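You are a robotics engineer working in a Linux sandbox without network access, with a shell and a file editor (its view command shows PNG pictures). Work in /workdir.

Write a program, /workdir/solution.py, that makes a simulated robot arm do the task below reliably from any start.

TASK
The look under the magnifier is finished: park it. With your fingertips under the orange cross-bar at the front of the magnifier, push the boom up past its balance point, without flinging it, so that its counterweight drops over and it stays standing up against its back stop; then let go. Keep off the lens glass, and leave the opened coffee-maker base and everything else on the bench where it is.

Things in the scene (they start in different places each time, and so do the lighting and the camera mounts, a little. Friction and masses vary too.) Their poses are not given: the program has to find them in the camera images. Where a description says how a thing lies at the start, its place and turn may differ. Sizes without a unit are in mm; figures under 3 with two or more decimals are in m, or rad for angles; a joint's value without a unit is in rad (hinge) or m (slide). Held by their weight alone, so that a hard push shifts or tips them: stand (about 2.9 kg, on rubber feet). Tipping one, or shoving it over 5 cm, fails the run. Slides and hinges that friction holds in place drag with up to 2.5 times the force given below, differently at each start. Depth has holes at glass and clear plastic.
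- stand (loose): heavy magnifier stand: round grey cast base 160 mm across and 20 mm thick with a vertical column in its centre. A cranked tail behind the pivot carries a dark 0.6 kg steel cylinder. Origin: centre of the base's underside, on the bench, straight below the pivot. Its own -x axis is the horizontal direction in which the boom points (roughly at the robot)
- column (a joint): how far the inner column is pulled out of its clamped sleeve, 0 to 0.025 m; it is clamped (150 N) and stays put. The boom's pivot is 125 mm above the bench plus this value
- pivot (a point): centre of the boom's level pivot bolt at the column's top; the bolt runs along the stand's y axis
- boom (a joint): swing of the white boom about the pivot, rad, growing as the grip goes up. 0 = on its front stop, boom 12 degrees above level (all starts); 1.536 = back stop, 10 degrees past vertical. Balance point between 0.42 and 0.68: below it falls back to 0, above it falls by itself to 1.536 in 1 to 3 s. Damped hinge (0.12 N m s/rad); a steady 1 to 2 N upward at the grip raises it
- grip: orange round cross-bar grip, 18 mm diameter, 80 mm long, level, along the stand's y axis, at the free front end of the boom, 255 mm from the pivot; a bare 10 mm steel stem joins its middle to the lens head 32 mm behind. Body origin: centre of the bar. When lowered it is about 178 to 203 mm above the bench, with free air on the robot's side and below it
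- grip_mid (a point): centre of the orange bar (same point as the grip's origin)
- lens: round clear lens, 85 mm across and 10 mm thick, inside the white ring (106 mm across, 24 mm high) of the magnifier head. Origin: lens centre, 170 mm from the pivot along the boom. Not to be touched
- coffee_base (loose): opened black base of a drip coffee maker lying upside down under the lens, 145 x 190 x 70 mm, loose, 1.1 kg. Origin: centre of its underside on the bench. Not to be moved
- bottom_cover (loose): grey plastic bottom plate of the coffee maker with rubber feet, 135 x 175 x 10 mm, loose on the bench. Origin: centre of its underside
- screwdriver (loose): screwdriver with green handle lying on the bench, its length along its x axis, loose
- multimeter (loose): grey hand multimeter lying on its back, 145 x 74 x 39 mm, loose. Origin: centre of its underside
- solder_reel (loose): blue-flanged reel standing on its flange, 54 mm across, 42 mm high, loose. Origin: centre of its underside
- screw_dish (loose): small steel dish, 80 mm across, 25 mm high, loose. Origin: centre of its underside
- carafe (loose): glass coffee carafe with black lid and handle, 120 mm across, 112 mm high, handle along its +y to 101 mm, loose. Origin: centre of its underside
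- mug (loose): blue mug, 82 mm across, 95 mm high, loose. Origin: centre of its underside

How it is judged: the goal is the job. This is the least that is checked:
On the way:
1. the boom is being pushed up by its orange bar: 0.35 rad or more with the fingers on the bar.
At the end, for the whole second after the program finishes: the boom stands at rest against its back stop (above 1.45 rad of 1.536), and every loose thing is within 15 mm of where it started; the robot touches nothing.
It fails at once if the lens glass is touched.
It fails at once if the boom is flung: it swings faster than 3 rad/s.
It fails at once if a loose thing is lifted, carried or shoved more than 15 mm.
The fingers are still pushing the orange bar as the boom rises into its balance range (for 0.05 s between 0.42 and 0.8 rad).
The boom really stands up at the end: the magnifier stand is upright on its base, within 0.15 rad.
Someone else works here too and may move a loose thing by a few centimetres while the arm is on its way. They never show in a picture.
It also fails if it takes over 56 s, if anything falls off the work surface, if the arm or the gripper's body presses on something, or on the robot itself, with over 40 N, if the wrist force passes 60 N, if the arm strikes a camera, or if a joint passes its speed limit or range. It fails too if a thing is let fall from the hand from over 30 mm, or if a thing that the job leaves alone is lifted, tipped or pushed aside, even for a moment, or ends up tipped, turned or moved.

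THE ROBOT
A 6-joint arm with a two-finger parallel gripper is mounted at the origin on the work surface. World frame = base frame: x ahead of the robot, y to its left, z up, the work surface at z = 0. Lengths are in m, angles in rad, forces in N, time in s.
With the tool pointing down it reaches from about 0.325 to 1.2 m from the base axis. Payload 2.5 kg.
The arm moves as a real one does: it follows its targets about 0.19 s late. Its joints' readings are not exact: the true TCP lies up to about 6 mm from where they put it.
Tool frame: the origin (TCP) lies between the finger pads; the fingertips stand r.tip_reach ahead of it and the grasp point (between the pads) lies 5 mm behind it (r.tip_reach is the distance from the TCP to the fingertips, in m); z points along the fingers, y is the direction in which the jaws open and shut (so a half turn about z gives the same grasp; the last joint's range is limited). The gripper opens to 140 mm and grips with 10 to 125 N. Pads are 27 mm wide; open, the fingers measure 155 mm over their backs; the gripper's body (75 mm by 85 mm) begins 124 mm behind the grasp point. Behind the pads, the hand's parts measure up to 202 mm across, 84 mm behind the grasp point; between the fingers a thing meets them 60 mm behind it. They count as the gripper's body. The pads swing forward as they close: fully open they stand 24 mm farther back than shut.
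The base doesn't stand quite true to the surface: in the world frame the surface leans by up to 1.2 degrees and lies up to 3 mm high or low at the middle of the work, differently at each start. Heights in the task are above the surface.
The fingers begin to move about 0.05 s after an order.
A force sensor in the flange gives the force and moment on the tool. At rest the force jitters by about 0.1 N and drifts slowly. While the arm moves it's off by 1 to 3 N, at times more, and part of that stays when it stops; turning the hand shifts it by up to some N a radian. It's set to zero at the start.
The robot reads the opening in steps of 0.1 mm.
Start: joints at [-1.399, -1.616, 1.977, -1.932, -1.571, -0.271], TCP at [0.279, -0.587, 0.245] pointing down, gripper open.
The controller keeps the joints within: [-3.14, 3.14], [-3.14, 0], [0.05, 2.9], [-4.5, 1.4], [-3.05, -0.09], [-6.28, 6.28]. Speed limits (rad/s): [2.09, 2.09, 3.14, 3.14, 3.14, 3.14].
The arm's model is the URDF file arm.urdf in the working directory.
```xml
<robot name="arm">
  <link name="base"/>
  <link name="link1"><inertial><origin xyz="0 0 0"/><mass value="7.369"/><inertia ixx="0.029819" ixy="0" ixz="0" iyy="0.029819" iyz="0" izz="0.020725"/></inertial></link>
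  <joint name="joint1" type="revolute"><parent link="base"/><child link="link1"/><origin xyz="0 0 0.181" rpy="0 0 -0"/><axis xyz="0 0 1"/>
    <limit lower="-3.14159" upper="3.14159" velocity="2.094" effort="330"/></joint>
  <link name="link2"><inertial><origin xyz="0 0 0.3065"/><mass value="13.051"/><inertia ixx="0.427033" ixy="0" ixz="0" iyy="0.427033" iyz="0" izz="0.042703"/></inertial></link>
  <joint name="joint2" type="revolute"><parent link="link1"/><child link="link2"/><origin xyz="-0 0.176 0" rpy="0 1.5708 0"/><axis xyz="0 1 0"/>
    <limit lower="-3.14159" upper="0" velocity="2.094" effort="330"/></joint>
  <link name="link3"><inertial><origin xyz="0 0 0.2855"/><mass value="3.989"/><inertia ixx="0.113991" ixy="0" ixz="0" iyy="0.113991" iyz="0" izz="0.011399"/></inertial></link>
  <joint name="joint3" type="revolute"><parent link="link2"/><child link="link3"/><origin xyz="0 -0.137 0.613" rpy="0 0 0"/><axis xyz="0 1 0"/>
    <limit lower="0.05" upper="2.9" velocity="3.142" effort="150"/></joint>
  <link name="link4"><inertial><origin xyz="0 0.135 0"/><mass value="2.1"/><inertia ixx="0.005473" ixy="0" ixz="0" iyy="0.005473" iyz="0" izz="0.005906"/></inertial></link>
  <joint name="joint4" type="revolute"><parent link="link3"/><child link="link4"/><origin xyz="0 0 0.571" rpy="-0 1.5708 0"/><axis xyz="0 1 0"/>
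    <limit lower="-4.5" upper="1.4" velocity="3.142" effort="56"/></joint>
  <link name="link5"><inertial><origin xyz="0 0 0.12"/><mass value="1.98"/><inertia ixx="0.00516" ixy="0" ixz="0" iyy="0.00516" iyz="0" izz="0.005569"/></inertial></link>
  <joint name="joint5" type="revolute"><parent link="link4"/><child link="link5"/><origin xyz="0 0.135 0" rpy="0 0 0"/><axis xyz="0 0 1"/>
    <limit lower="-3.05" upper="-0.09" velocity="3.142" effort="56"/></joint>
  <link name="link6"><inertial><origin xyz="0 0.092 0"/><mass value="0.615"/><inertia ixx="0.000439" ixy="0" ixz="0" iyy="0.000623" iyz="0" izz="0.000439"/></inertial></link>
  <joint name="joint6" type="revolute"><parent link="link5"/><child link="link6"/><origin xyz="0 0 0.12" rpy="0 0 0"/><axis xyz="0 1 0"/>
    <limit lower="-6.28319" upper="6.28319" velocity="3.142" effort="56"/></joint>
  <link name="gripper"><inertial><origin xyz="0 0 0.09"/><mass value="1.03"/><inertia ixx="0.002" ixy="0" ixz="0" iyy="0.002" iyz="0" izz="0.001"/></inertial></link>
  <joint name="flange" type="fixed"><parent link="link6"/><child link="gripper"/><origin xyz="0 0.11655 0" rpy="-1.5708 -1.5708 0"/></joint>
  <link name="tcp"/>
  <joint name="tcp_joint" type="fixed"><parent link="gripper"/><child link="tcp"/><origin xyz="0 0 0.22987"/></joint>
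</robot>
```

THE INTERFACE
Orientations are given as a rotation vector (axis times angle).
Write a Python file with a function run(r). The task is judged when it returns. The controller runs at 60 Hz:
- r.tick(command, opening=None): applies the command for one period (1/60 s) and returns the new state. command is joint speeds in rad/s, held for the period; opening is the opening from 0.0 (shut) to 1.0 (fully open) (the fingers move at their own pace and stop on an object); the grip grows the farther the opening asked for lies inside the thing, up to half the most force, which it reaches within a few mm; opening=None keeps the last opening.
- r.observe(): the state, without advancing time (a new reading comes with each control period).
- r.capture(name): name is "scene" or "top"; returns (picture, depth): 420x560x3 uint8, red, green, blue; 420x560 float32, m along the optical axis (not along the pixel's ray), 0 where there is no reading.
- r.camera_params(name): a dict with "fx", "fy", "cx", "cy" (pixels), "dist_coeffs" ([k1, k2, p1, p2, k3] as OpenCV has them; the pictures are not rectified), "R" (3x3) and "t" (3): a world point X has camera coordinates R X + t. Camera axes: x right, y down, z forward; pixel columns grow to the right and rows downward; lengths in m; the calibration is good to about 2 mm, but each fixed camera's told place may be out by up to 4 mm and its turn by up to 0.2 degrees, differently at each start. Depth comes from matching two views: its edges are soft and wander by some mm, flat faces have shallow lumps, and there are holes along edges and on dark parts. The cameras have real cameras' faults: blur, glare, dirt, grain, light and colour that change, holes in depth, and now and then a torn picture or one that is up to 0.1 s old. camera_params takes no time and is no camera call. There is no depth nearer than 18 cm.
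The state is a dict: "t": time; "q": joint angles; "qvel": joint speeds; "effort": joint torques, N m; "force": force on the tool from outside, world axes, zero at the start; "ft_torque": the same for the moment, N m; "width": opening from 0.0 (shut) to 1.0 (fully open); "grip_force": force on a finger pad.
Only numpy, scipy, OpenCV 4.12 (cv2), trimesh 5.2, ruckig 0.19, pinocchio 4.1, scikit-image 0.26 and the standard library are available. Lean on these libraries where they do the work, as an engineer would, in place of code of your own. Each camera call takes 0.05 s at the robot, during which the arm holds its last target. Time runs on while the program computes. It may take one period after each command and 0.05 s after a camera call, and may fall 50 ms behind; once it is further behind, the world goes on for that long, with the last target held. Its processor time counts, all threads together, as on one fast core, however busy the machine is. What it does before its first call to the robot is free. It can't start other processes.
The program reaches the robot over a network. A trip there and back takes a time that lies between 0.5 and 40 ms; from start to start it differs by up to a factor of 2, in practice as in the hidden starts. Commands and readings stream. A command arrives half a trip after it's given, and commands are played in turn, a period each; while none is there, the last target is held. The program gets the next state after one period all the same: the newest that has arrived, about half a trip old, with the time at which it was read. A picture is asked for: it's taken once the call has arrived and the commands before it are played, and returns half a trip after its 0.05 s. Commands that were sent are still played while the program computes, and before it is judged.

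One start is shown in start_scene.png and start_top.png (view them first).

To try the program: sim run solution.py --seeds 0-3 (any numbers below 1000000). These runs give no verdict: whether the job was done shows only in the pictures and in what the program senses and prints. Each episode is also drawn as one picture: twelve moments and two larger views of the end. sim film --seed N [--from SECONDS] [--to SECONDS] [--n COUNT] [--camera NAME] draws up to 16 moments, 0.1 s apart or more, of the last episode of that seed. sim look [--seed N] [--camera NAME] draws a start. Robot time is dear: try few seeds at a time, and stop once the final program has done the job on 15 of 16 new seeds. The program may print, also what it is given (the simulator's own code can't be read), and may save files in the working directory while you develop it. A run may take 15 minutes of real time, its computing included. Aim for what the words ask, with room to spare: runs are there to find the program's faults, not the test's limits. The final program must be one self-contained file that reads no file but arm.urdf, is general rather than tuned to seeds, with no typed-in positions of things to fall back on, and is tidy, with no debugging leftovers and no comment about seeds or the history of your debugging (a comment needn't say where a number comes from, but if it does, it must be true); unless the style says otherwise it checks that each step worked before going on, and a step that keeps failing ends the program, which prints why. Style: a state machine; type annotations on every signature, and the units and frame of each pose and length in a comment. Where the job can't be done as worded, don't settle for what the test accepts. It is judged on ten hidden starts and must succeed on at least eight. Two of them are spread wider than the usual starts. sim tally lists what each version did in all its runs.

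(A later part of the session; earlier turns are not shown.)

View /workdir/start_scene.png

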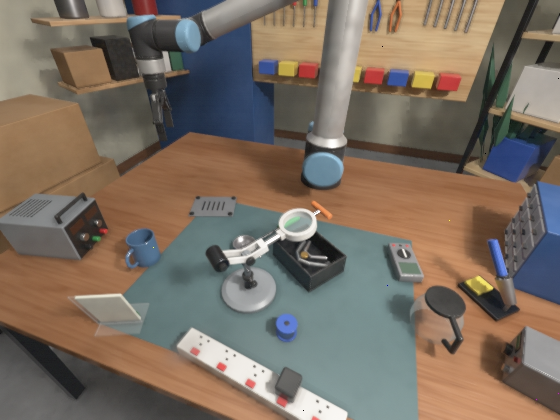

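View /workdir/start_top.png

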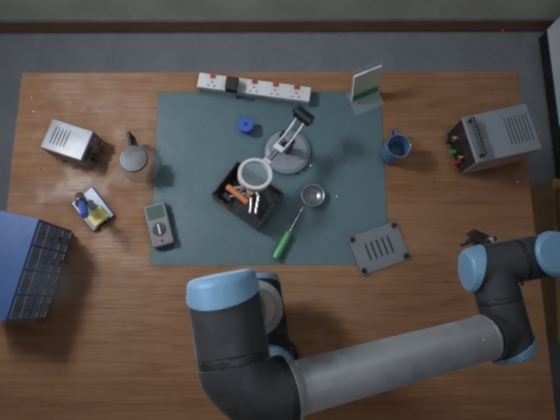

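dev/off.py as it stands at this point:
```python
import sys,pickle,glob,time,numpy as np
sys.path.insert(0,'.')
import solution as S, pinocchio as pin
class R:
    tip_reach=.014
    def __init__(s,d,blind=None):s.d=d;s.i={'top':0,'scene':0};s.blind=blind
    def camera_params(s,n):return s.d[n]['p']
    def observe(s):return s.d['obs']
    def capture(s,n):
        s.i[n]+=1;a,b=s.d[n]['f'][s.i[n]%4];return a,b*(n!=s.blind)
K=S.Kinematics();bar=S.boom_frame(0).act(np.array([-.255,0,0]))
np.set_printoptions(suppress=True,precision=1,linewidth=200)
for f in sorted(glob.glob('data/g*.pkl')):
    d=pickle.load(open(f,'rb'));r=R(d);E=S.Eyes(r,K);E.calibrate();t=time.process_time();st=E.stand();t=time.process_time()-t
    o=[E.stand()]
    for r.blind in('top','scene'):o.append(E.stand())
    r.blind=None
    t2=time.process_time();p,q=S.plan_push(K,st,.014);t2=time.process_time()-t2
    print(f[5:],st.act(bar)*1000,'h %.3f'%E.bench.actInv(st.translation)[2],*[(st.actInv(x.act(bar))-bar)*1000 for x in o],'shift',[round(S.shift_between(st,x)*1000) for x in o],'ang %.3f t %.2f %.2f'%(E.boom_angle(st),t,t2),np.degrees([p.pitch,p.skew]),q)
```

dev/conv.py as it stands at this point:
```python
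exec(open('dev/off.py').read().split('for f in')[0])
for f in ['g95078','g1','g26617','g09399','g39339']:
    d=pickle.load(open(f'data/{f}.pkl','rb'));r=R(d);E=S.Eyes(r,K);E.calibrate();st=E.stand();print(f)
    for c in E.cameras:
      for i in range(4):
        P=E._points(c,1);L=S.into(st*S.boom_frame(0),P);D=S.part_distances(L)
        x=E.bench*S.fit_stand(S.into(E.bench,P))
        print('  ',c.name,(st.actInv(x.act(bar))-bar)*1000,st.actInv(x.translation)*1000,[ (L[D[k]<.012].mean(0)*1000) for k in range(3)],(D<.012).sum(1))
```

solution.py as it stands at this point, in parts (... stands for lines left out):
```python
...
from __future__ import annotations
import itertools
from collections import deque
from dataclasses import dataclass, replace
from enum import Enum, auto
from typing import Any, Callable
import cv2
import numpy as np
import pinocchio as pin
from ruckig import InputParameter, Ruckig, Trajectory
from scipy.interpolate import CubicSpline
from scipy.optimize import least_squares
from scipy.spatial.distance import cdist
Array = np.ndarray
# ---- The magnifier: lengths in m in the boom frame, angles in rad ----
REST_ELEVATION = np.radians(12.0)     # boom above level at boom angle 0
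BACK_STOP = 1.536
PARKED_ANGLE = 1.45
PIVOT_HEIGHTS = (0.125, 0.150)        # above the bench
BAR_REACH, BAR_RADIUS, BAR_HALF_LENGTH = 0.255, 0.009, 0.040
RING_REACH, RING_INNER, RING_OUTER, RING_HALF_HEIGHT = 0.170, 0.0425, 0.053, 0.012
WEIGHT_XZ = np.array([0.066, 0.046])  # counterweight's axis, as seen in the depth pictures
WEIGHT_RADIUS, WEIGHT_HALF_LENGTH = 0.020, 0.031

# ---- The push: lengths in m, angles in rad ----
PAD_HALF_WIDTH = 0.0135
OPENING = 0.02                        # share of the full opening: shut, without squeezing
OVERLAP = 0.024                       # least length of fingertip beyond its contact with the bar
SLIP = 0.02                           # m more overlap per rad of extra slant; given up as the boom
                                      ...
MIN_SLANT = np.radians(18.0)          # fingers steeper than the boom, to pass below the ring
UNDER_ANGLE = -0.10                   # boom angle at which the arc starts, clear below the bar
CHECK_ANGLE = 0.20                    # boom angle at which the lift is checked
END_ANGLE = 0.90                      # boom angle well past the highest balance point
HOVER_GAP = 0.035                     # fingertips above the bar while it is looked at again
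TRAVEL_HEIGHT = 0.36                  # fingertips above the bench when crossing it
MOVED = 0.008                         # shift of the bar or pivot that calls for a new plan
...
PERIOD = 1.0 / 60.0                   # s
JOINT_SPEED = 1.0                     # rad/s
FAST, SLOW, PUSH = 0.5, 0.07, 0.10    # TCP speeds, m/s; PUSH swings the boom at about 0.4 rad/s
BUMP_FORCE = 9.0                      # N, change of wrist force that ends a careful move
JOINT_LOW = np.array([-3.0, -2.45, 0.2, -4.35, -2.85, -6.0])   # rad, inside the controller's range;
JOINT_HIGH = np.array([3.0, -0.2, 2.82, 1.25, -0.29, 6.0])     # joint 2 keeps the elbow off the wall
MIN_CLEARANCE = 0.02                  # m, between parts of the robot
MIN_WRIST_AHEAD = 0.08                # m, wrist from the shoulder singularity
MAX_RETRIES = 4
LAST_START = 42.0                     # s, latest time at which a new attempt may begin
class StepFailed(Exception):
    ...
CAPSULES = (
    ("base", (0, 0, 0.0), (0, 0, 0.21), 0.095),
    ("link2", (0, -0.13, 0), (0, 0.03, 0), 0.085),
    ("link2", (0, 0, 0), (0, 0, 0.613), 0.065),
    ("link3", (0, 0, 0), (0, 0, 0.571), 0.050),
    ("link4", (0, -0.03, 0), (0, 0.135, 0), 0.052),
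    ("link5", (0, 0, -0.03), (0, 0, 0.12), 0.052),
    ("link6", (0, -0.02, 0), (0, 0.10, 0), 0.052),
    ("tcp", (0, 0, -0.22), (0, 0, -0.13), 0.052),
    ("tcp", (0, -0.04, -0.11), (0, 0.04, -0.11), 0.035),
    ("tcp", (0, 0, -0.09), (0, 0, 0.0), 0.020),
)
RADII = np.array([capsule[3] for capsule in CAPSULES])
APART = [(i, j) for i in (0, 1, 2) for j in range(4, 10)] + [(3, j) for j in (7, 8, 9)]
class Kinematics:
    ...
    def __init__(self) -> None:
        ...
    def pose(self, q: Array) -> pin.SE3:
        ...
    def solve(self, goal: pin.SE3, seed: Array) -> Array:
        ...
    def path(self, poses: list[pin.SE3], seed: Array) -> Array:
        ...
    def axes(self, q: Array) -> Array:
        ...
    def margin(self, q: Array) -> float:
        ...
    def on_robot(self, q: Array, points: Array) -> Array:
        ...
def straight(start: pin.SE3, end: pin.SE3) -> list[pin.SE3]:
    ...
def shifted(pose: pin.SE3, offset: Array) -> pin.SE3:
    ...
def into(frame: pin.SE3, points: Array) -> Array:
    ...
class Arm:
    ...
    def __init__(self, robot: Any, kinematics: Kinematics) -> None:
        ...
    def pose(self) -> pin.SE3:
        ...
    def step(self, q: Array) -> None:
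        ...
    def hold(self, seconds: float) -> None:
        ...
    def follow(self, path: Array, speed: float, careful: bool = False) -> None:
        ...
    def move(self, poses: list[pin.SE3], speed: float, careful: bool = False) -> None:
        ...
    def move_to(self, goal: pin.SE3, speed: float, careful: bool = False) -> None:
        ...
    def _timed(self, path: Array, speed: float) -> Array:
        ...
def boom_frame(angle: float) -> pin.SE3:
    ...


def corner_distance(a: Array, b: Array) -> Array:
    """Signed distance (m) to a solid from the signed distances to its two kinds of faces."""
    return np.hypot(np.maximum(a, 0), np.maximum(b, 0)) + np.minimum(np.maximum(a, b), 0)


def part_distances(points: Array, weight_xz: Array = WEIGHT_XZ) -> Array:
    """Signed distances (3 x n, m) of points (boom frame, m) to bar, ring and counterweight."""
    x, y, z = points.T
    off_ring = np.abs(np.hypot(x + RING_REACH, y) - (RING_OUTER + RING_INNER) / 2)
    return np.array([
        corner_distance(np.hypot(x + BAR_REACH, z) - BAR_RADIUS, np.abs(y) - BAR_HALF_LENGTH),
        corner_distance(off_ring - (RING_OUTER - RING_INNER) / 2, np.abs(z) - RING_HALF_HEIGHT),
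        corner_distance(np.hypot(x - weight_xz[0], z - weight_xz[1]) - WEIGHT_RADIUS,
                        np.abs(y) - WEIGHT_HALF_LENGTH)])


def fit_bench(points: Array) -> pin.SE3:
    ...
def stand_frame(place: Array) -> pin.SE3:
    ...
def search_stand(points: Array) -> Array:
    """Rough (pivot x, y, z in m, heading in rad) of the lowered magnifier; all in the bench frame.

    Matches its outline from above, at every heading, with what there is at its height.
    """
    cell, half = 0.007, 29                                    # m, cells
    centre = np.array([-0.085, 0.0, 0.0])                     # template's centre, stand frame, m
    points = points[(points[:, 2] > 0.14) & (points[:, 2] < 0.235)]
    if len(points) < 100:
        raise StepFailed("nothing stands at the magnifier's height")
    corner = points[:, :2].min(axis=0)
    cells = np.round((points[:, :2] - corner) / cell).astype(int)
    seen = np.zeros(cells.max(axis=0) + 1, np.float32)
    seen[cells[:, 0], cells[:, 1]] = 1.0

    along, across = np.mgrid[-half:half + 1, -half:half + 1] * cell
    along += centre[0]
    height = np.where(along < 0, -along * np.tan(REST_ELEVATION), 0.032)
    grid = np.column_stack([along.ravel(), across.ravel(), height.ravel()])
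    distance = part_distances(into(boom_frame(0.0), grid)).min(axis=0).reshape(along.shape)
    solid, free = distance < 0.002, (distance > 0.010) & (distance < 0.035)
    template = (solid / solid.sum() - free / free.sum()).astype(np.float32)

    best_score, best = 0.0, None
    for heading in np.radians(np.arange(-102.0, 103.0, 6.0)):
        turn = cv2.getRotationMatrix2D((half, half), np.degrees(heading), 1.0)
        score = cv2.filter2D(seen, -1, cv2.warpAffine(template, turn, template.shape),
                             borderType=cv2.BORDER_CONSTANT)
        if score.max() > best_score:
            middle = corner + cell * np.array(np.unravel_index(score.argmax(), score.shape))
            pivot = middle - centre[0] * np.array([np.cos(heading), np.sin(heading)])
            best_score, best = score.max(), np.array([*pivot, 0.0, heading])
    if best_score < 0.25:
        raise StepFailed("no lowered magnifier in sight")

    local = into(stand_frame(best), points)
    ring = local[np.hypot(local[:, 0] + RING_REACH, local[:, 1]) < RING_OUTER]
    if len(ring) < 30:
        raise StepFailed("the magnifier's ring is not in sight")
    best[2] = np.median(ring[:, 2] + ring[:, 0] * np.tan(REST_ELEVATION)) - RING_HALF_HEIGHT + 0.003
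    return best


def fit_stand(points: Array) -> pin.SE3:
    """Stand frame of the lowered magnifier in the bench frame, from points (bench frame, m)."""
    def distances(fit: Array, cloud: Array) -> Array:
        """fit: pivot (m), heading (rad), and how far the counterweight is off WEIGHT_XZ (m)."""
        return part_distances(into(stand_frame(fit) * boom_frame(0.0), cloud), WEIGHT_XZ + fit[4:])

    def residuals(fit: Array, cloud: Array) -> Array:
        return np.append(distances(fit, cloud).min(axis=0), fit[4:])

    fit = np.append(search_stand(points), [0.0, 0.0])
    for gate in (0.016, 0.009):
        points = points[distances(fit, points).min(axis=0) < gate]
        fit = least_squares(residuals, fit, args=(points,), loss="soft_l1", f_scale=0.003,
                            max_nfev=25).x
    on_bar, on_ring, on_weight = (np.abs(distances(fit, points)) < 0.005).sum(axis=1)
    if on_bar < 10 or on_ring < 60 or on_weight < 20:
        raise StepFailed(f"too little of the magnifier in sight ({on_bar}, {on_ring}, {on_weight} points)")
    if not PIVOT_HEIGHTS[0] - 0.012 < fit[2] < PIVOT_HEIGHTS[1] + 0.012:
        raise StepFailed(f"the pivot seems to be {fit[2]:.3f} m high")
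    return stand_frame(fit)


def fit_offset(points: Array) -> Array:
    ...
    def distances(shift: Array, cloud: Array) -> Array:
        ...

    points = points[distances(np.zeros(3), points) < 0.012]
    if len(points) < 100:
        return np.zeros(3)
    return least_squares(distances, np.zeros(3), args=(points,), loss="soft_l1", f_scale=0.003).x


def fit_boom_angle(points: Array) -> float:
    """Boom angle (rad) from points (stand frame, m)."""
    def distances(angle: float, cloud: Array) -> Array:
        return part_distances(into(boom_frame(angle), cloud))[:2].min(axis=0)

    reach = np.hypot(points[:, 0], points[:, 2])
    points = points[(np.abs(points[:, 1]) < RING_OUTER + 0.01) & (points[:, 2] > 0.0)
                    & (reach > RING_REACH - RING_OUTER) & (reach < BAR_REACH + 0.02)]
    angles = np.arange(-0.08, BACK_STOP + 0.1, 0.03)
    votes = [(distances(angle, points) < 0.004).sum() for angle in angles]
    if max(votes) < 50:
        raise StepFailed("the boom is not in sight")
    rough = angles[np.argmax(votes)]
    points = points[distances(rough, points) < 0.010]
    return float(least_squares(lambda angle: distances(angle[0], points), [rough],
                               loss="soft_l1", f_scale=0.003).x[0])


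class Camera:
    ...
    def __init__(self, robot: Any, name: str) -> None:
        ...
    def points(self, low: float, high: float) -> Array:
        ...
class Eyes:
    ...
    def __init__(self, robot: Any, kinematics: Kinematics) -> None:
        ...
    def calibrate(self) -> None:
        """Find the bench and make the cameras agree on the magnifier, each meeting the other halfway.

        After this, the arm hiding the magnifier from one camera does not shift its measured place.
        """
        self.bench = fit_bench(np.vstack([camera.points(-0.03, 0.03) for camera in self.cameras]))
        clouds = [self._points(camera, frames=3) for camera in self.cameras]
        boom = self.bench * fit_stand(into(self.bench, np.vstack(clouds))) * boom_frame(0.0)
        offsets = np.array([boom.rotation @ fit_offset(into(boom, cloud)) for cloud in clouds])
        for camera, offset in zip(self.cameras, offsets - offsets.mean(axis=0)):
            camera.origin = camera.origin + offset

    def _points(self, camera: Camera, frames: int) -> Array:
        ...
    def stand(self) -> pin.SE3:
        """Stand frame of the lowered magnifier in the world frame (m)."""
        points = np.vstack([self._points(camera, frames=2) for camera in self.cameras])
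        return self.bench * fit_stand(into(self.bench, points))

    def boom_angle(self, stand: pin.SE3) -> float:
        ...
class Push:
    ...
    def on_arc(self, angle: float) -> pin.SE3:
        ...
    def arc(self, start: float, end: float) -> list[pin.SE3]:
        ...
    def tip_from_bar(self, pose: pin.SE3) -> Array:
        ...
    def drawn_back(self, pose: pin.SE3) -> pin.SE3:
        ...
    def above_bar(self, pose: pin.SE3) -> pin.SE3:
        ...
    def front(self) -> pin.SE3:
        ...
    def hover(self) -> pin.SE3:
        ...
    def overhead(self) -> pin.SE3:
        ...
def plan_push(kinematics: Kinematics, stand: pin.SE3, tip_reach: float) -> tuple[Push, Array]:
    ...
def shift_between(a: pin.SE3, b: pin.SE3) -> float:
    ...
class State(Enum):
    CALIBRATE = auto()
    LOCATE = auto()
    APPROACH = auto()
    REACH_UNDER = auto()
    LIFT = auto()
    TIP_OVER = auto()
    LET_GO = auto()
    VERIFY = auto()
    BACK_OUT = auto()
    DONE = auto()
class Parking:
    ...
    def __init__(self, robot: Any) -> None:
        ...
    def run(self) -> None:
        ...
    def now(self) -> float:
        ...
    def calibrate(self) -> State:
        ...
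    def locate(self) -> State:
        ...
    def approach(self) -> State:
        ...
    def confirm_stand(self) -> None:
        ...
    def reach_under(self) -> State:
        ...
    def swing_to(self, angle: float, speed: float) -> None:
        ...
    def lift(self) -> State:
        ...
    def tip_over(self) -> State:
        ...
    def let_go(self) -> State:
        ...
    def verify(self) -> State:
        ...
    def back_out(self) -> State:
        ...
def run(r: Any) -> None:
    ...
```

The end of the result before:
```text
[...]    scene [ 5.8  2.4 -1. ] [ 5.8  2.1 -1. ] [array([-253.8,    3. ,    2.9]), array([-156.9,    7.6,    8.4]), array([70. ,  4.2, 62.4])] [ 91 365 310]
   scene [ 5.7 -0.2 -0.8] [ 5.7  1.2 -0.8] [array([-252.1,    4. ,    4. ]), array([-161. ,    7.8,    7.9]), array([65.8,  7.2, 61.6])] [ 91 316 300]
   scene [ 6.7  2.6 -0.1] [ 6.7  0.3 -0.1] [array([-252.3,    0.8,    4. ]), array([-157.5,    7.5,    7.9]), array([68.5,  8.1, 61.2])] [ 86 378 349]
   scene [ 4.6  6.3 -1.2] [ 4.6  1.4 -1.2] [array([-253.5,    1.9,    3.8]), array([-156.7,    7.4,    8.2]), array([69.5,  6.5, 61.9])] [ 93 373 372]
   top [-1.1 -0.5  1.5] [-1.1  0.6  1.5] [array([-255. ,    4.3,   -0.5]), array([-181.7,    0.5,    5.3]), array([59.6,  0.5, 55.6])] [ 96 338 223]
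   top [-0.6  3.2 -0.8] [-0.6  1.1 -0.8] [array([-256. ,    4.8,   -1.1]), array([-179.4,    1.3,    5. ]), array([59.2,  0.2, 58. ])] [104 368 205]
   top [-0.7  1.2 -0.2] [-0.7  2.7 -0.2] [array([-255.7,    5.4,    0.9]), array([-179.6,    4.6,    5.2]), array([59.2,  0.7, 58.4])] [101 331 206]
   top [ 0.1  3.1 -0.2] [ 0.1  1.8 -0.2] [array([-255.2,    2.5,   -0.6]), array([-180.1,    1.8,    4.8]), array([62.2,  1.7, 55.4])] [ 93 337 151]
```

```bash
cd /workdir; cat > dev/edlib.py <<'E'
s=open('solution.py').read()
def rep(a,b):
    global s
    assert s.count(a)==1,(s.count(a),a); s=s.replace(a,b)
def between(a,b,new):
    global s
    i=s.index(a);j=s.index(b,i);s=s[:i]+new+s[j:]
def save(): open('solution.py','w').write(s)
E
cat > dev/ed2.py <<'E'
exec(open('dev/edlib.py').read())
rep('def part_distances(points: Array, weight_xz: Array = WEIGHT_XZ)','def part_distances(points: Array)')
rep('x - weight_xz[0], z - weight_xz[1]','x - WEIGHT_XZ[0], z - WEIGHT_XZ[1]')
between('def fit_stand(','def fit_boom_angle','''def split_parts(points: Array) -> list[Array]:
    """Masks of the points (boom frame, m) on the upper sides of bar, ring and counterweight."""
    distances = part_distances(points)
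    nearest, close = distances.argmin(axis=0), distances.min(axis=0) < 0.012
    floors = (-0.004, 0.0, WEIGHT_XZ[1])
    return [close & (nearest == part) & (points[:, 2] > floor) for part, floor in enumerate(floors)]


def misfit(points: Array, parts: list[Array]) -> Array:
    """How far (m) the parts' points (boom frame, m) lie off their centre lines, tops and ends.

    Centre lines are used rather than walls because the depth's edges are soft.
    """
    bar, ring, weight = (points[mask] for mask in parts)
    return np.concatenate([
        bar[:, 0] + BAR_REACH,
        np.maximum(np.abs(bar[:, 1]) - 0.7 * BAR_HALF_LENGTH, 0.0),
        np.hypot(ring[:, 0] + RING_REACH, ring[:, 1]) - (RING_OUTER + RING_INNER) / 2,
        ring[:, 2] - RING_TOP_SEEN,
        np.maximum(np.abs(weight[:, 1]) - 0.7 * WEIGHT_HALF_LENGTH, 0.0)])


def refine_stand(points: Array, place: Array) -> Array:
    """Better (pivot x, y, z in m, heading in rad) of the lowered magnifier; all in the bench frame."""
    def local(fit: Array) -> Array:
        return into(stand_frame(fit) * boom_frame(0.0), points)

    points = points[part_distances(local(place)).min(axis=0) < 0.03]
    for _ in range(3):
        parts = split_parts(local(place))
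        on_bar, on_ring, on_weight = (int(mask.sum()) for mask in parts)
        if on_ring < 100 or on_bar + on_weight < 80:
            raise StepFailed("too little of the magnifier is in sight")
        place = least_squares(lambda fit: misfit(local(fit), parts), place,
                              loss="soft_l1", f_scale=0.004, ftol=1e-5).x
    return place


def fit_stand(points: Array) -> Array:
    """(Pivot x, y, z in m, heading in rad) of the lowered magnifier; all in the bench frame."""
    place = refine_stand(points, search_stand(points))
    if not PIVOT_HEIGHTS[0] - 0.012 < place[2] < PIVOT_HEIGHTS[1] + 0.012:
        raise StepFailed(f"the pivot seems to be {place[2]:.3f} m high")
    return place


''')
rep(' - RING_HALF_HEIGHT + 0.003',' - RING_TOP_SEEN')
rep('WEIGHT_XZ = np','RING_TOP_SEEN = 0.009                 # ring\'s top as the depth pictures show it, edges rounded off\nWEIGHT_XZ = np')
between('        clouds = [self._points(camera, frames=3)','        for camera, offset','''        clouds = [into(self.bench, self._points(camera, frames=3)) for camera in self.cameras]
        place = fit_stand(np.vstack(clouds))
        lens = boom_frame(0.0).act(np.array([-RING_REACH, 0.0, 0.0]))
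        seen = np.array([(self.bench * stand_frame(refine_stand(cloud, place))).act(lens) for cloud in clouds])
''')
rep('zip(self.cameras, offsets - offsets.mean(axis=0))','zip(self.cameras, seen.mean(axis=0) - seen)')
rep('self.bench * fit_stand(into(self.bench, points))','self.bench * stand_frame(fit_stand(into(self.bench, points)))')
rep('''        on_bar, on_ring, on_weight = (int(mask.sum()) for mask in parts)
''','''        on_bar, on_ring, on_weight = (mask.sum() for mask in parts)
''')
save()
E
python3 dev/ed2.py; export OMP_NUM_THREADS=1; python3 dev/off.py; sed -i 's/E.bench\*S.fit_stand(S.into(E.bench,P))/E.bench*S.stand_frame(S.fit_stand(S.into(E.bench,P)))/' dev/conv.py; python3 dev/conv.py | cut -c1-150 | head -27
```

```text
g0.pkl [433.3 -36.9 185.2] h 0.131 [ 0.  -0.1  0.9] [-0.2  0.1  0.3] [-0.2 -0.7  0.8] shift [1, 1, 1] ang -0.004 t 0.35 0.03 [40. 20.] [-1.5 -2.2  2.2 -0.9 -1.  -2.3]
g09399.pkl [456.6 -29.8 195.7] h 0.142 [-0.2  0.1  0.6] [-0.1 -0.1  0.3] [-0.4  1.   0.7] shift [1, 1, 3] ang -0.006 t 0.23 0.07 [40. 40.] [-1.6 -2.2  2.3 -0.8 -0.9 -2.2]
g1.pkl [460.   86.8 205.8] h 0.145 [ 0.3 -0.6  0.1] [-0.2 -0.4  0.1] [0.2 0.4 0. ] shift [1, 1, 2] ang -0.001 t 0.29 0.02 [45.  0.] [ 0.4 -2.2  2.4 -2.2 -2.2  0.9]
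g15151.pkl [448.4  32.  199.3] h 0.147 [ 0.2 -0.  -0.1] [ 0.1  0.  -0.1] [ 0.3  0.1 -0.1] shift [0, 0, 0] ang -0.003 t 0.22 0.07 [40. 40.] [-1.5 -2.2  2.3 -0.8 -1.  -2.2]
g22938.pkl [472.1  62.2 201.4] h 0.146 [-0.3  0.2  0.8] [-0.4 -0.5  0.4] [-0.5  1.   1.1] shift [1, 1, 2] ang -0.007 t 0.29 0.08 [ 50. -20.] [ 0.3 -2.2  2.4 -2.2 -2.2  0.5]
g26617.pkl [451.7 -24.2 193.6] h 0.139 [-0.1  0.3  0.8] [-0.4 -1.8 -0.1] [-0.2  1.5  0.9] shift [1, 3, 2] ang -0.004 t 0.25 0.02 [ 45. -10.] [ 0.2 -2.1  2.3 -2.  -2.3  1.1]
g39339.pkl [463.8 -36.9 206.5] h 0.149 [-0.4  0.3 -0.1] [ 0.  -0.5  0. ] [-0.4  0.8 -0.1] shift [0, 1, 1] ang -0.003 t 0.22 0.06 [40. 40.] [-1.6 -2.2  2.3 -0.8 -0.9 -2.2]
g44439.pkl [463.5  14.1 200. ] h 0.140 [-0.4 -0.2  0.5] [0.2 0.1 0.3] [-0.2  0.5  0.7] shift [1, 1, 2] ang -0.003 t 0.31 0.07 [45. 40.] [-1.4 -2.2  2.3 -0.8 -0.9 -2. ]
g75939.pkl [526.9 109.9 180.7] h 0.126 [0.3 0.8 0.1] [ 0.3 -0.5  0.1] [ 0.4  1.  -0.2] shift [2, 1, 2] ang -0.003 t 0.29 0.00 [40.  0.] [ 0.4 -2.   2.4 -2.4 -2.3  0.9]
g95078.pkl [393.5 221.9 192.8] h 0.132 [-0.   0.4  0.2] [-0.2  0.2 -0.1] [-0.1  1.1  0.1] shift [0, 0, 1] ang -0.006 t 0.34 0.05 [ 45. -20.] [ 0.9 -2.1  2.3 -1.9 -2.4  1.1]
g95078
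   scene [-0.2  0.5  0.3] [-0.2  0.3  0.3] [array([-254.8,    0.9,    2.9]), array([-156.2,    2.6,    6.5]), array([70.6,  0.7, 60.4])] [103 401 437]
   scene [ 0.4 -0.3  0.2] [0.4 0.2 0.2] [array([-254.8,    0.5,    3.3]), array([-155. ,    0.6,    6.6]), array([70.5,  0.7, 60.3])] [ 94 389 442]
   scene [-0.1 -0.3 -0.2] [-0.1  0.4 -0.2] [array([-254.4,    0.3,    2.5]), array([-155.6,    1.8,    6.6]), array([70.7,  1. , 60. ])] [ 96 398 450]
   scene [-0.2  0.7  0. ] [-0.2  0.2  0. ] [array([-254.8,    1.6,    2.2]), array([-156.3,    1.7,    6.7]), array([70.5,  0.1, 59.6])] [106 399 447]
   top [ 0.   1.2 -0.4] [ 0.  -0.9 -0.4] [array([-254.2,    3. ,    0.2]), array([-171.9,    2. ,    4.7]), array([65.9, -1.3, 58.5])] [105 359 212]
   top [-0.2  1.1  0.6] [-0.2 -0.9  0.6] [array([-254.1,    2.9,   -0.1]), array([-172. ,    3.5,    4.9]), array([64.3, -1.1, 57.7])] [ 95 368 209]
   top [ 0.2 -0.7  0.2] [ 0.2 -0.9  0.2] [array([-253.7,    1.7,    0.4]), array([-171.4,   -0.8,    4.3]), array([66.2, -1.2, 56.4])] [103 339 207]
   top [ 0.2  0.1 -0. ] [ 0.2 -0.5 -0. ] [array([-253.1,    3.4,   -0.7]), array([-170.8,    1. ,    4.7]), array([65.2, -0.6, 57.3])] [107 349 225]
g1
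   scene [ 0.5 -1.4 -0. ] [ 0.5  1.  -0. ] [array([-254.1,    1.6,    5. ]), array([-158.5,   11. ,    6.9]), array([65.8,  5.6, 58.9])] [ 94 358 355]
   scene [ 0.3 -0.6  0.2] [0.3 0.8 0.2] [array([-253.9,    1.4,    5.9]), array([-160.2,   11.2,    6.6]), array([66.1,  5.3, 59. ])] [ 96 375 353]
   scene [-0.1  0.2  0.4] [-0.1  1.   0.4] [array([-254.4,    2.6,    3.8]), array([-160.1,   11.2,    7.5]), array([65.8,  3.9, 59. ])] [ 95 391 347]
   scene [-0.3 -1.1 -0.3] [-0.3  1.  -0.3] [array([-255. ,    1.9,    3.9]), array([-160. ,    9.9,    6.6]), array([66. ,  4.3, 58.9])] [ 96 388 348]
   top [0.4 0.8 0.1] [ 0.3 -1.7  0.1] [array([-254. ,    1.1,    0.7]), array([-172.9,    0.6,    4.6]), array([64.3, -2.1, 59.8])] [123 317 230]
   top [0.1 0.1 0. ] [ 0.1 -1.9  0. ] [array([-253.8,    0.9,    0.6]), array([-172.2,   -1.8,    4.8]), array([65.4, -2.2, 60.1])] [118 373 214]
   top [ 0.4  1.3 -0.1] [ 0.4 -2.8 -0.1] [array([-253.3,    2.1,    1.2]), array([-169.5,   -3.3,    5.1]), array([64.2, -3.1, 59.5])] [119 330 231]
   top [-0.   0.4 -0.1] [-0.  -2.1 -0.1] [array([-253.5,    1. ,    1.3]), array([-174.7,   -2.2,    4.8]), array([65.2, -2.2, 59.9])] [111 339 222]
g26617
   scene [ 0.2 -0.8 -0.1] [ 0.2  4.3 -0.1] [array([-253.9,    1.3,    4.8]), array([-166.7,   13.5,    6.8]), array([60.2,  7.2, 57.1])] [ 73 271 265]
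   scene [-0.2 -0.7  1.3] [-0.3  3.1  1.3] [array([-255.2,    1.8,    4. ]), array([-162.5,   14.3,    7. ]), array([58.6,  5.4, 54.8])] [ 81 331 240]
   scene [-0.7 -1.7 -0.2] [-0.7  2.1 -0.2] [array([-254.1,   -0.3,    4.1]), array([-162.4,   13.5,    6.1]), array([60. ,  4.1, 56.8])] [ 76 327 237]
   scene [-0.1 -1.9  0. ] [-0.2  3.3  0. ] [array([-254.3,    5.1,    6.2]), array([-162.6,   13.3,    6.4]), array([57.7,  4.1, 55.4])] [ 74 344 199]
   top [-0.2  0.9  2. ] [-0.2 -2.6  2. ] [array([-254.5,   -1.1,    0.7]), array([-170.6,    1.8,    5.4]), array([62.2, -3.4, 58.9])] [111 300 227]
   top [-0.1  2.  -0.3] [-0.2 -2.1 -0.3] [array([-254.8,    2.1,   -0.3]), array([-173.9,   -0.5,    4.4]), array([63.8, -2.6, 57.3])] [111 295 235]
   top [0.5 1.8 0.4] [ 0.5 -2.1  0.4] [array([-253.4,    0.1,   -0.6]), array([-171. ,   -0.5,    4.5]), array([63.8, -4.1, 58.6])] [102 303 215]
   top [ 0.2  2.  -0.1] [ 0.1 -2.8 -0.1] [array([-253.9,    1.1,    0.1]), array([-168.4,   -3.2,    4.8]), array([63.2, -4. , 57.6])] [111 316 202]
```

```bash
cd /workdir; mkdir -p logs; cat > dev/wrap_tail.py <<'E'

_run = run
def run(r):
    import pickle
    log={'ticks':[],'caps':[],'ev':[],'cam':{n:r.camera_params(n) for n in('scene','top')}}
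    class W:
        tip_reach=r.tip_reach
        camera_params=staticmethod(r.camera_params); observe=staticmethod(r.observe)
        def tick(s,c,o=None):
            st=r.tick(c,o); log['ticks'].append(np.r_[st['t'],st['q'],st['force'],st['width'],c]); return st
        def capture(s,n):
            x=r.capture(n); o=r.observe(); log['caps'].append((n,o['t'],o['q'],x[0] if n=='scene' else None,x[1])); return x
    P=Parking(W())
    def trace(obj,name,fmt):
        f=getattr(obj,name)
        def g(*a,**k):
            t=P.now(); v=f(*a,**k); print('  %.1f-%.1f %s %s'%(t,P.now(),name,fmt(v))); log['ev'].append((name,t,P.now(),v.homogeneous if name=='stand' else None)); return v
        setattr(obj,name,g)
    bar=boom_frame(0).act(np.array([-.255,0,0]))
    trace(P.eyes,'stand',lambda s:(s.act(bar)*1000).round(1)); trace(P.eyes,'boom_angle',lambda a:round(a,3))
    for n in('approach','reach_under','lift','tip_over','let_go','back_out'): trace(P,n,lambda v:'')
    trace(P,'locate',lambda v:np.degrees([P.push.pitch,P.push.skew]).round())
    try: P.run()
    finally:
        k='%05d'%(abs(log['cam']['top']['t'][0])*1e7%1e5); print('log',k); pickle.dump(log,open(f'/workdir/logs/{k}.pkl','wb'))
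E
cat solution.py dev/wrap_tail.py > dev/w.py; sim run dev/w.py --seeds 2-4
```

```text
seed 2: ran (21.48 s, 1.25 s of it while the program computed)
  peaks (forces smoothed over 0.04 s; joint_speed as a share of its limit): {'wrist_N': 2.42, 'joint_speed': 0.44}
  printed:
      1.0-1.4 stand [451.7 -24.  194.1]
      1.0-1.4 locate [ 45. -10.]
      6.7-7.1 stand [452.3 -23.9 194.1]
      1.4-7.1 approach 
      8.9-9.3 stand [452.3 -23.7 194.1]
      11.4-11.9 stand [451.3 -23.8 194. ]
      7.1-12.8 reach_under 
      14.9-15.1 boom_angle 0.193
      12.8-15.1 lift 
      17.8-17.9 boom_angle 1.532
      15.1-17.9 tip_over 
      17.9-19.2 let_go 
      19.2-19.4 boom_angle 1.54
      20.1-20.2 boom_angle 1.539
    20.2 s: parked; the boom stands at 1.54 rad.
    log 26617
seed 3: ran (21.49 s, 1.04 s of it while the program computed)
  peaks (forces smoothed over 0.04 s; joint_speed as a share of its limit): {'wrist_N': 2.42, 'joint_speed': 0.43}
  printed:
      0.8-1.2 stand [472.   62.  201.3]
      0.8-1.2 locate [ 50. -20.]
      6.7-7.0 stand [472.   62.3 200.9]
      1.2-7.0 approach 
      8.8-9.2 stand [471.9  62.  201.2]
      11.4-11.8 stand [471.5  62.6 201.1]
      7.0-12.8 reach_under 
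      14.8-15.0 boom_angle 0.203
      12.8-15.0 lift 
      17.7-17.8 boom_angle 1.491
      15.0-17.8 tip_over 
      17.8-19.2 let_go 
      19.2-19.3 boom_angle 1.506
      20.0-20.1 boom_angle 1.509
    20.1 s: parked; the boom stands at 1.51 rad.
    log 22938
seed 4: ran (21.72 s, 1.1 s of it while the program computed)
  peaks (forces smoothed over 0.04 s; joint_speed as a share of its limit): {'wrist_N': 1.78, 'joint_speed': 0.32}
  printed:
      0.9-1.3 stand [463.3  14.1 199.9]
      0.9-1.4 locate [45. 40.]
      6.6-7.0 stand [462.9  13.5 199.6]
      1.4-7.0 approach 
      8.8-9.2 stand [463.3  14.1 200.2]
      11.7-12.1 stand [463.5  14.2 200.3]
      7.0-13.1 reach_under 
      15.2-15.3 boom_angle 0.204
      13.1-15.3 lift 
      18.0-18.1 boom_angle 1.519
      15.3-18.1 tip_over 
      18.1-19.5 let_go 
      19.5-19.6 boom_angle 1.51
      20.3-20.4 boom_angle 1.513
    20.4 s: parked; the boom stands at 1.51 rad.
    log 44439
seed 2 drawn, picture: /workdir/pics/film_13_2.png
seed 3 drawn, picture: /workdir/pics/film_13_3.png
seed 4 drawn, picture: /workdir/pics/film_13_4.png
3 run
```

View /workdir/pics/film_13_4.png

```bash
cd /workdir; sim film --seed 4 --from 12.5 --to 18.5 --n 12; sim film --seed 3 --from 12.5 --to 18.5 --n 12 --camera side; cat > dev/fplot.py <<'E'
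import pickle,glob,sys,numpy as np,cv2
ims=[]
for k in sys.argv[1:]:
    L=pickle.load(open(f'logs/{k}.pkl','rb'));T=np.array(L['ticks']);im=np.full((240,1500,3),255,np.uint8)
    for f in range(-4,5,1):cv2.line(im,(0,120-f*25),(1500,120-f*25),(220,220,220))
    for n,a,b,_ in L['ev']:
        if n not in('stand','boom_angle'):cv2.line(im,(int(a*60),0),(int(a*60),240),(0,0,0));cv2.putText(im,n,(int(a*60),15),0,.45,(0,0,0))
    for i,c in enumerate([(0,0,255),(0,160,0),(255,0,0)]):cv2.polylines(im,[np.c_[T[:,0]*60,120-25*np.convolve(T[:,7+i],np.ones(4)/4,'same')].astype(np.int32)],False,c)
    ims.append(im)
cv2.imwrite('pics/f.png',np.vstack(ims))
E
python3 dev/fplot.py 26617 22938 44439
```

View /workdir/pics/f.png

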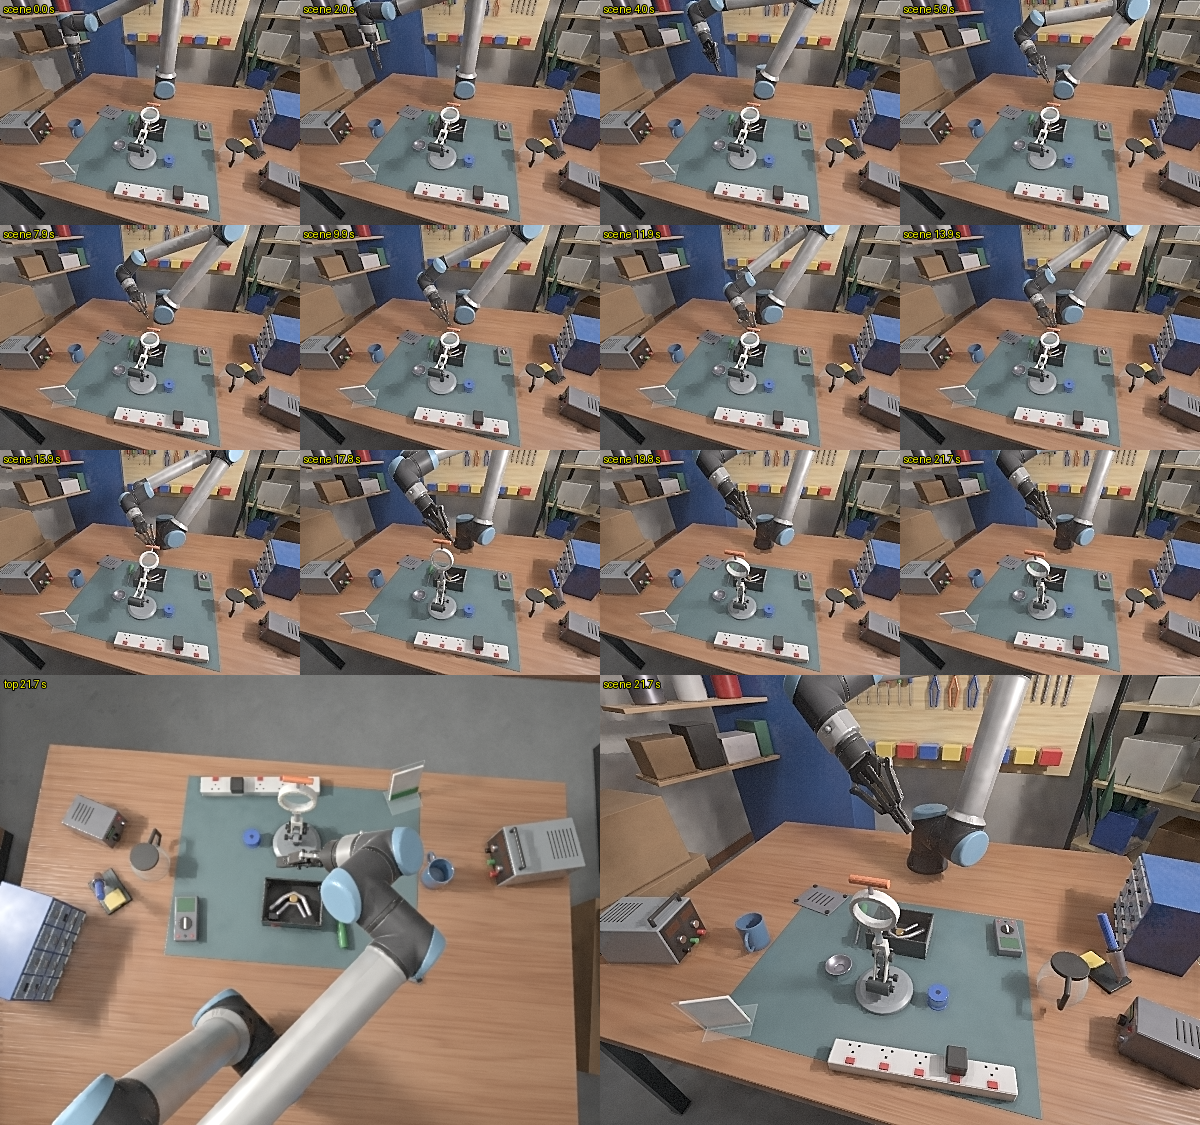

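```text
picture: /workdir/pics/part_0_4.png
refused: cameras: scene, top
```

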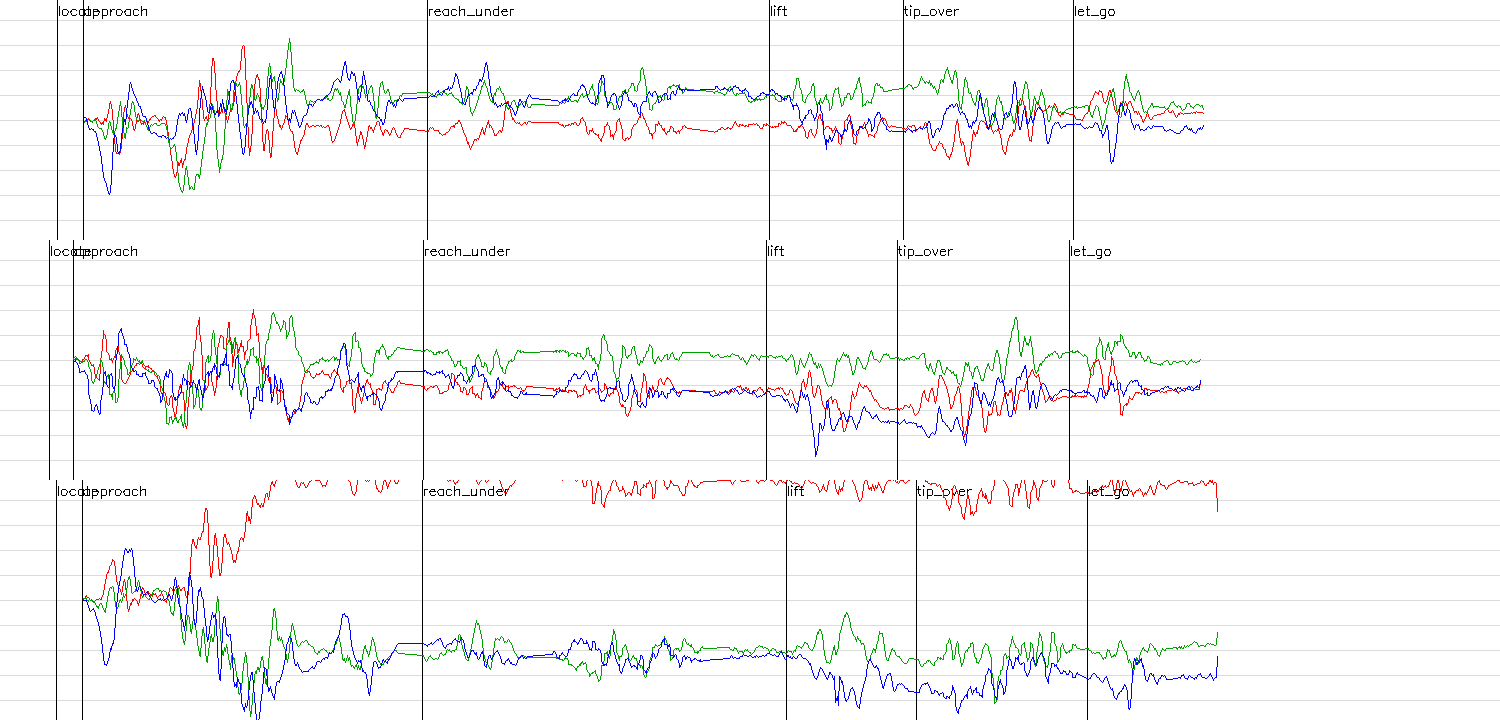

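```bash
cd /workdir; cat > dev/close.py <<'E'
import pickle,sys,numpy as np,cv2
sys.path.insert(0,'.');import solution as S,pinocchio as pin
K=S.Kinematics();rows=[]
for k in sys.argv[1:]:
    L=pickle.load(open(f'logs/{k}.pkl','rb'));p=L['cam']['scene']
    class R:
        camera_params=staticmethod(lambda n:L['cam'][n])
    cam=S.Camera(R,'scene')
    ts=[e for e in L['ev'] if e[0]=='stand'][-2:]+[e for e in L['ev'] if e[0]=='boom_angle'][:1];row=[]
    for e in ts:
        c=[c for c in L['caps'] if c[0]=='scene' and c[1]>=e[1]][0];T=K.pose(c[2]);tip=T.act(np.array([0,0,.014]))
        X=p['R']@tip+p['t'];u=p['fx']*X[0]/X[2]+p['cx'];v=p['fy']*X[1]/X[2]+p['cy']
        im=cv2.resize(cv2.getRectSubPix(np.ascontiguousarray(c[3][...,::-1]),(75,75),(u,v-8)),None,fx=5,fy=5,interpolation=cv2.INTER_CUBIC);cv2.circle(im,(187,227),3,(0,255,0),-1);row.append(im)
    im=np.zeros((375,750,3),np.uint8)
    d=c[4].ravel();P=S.into(T,(cam.origin+cam.rays*d[:,None])[d>0]);P=P[(abs(P)<[.06,.06,.1]).all(1)]
    for j in(0,1):
        for x in P:cv2.circle(im,(int(187+375*j+x[j]*2500),int(187+x[2]*1800)),1,(255,255,255),-1)
        w=(.0135,.009)[j];cv2.rectangle(im,(int(187+375*j-w*2500),int(187-.051*1800)),(int(187+375*j+w*2500),int(187+.014*1800)),(0,255,0))
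    rows.append(np.hstack(row+[im]))
cv2.imwrite('pics/c.png',np.vstack(rows))
E
python3 dev/close.py 26617 22938 44439
```

View /workdir/pics/c.png

View /workdir/pics/part_0_4.png

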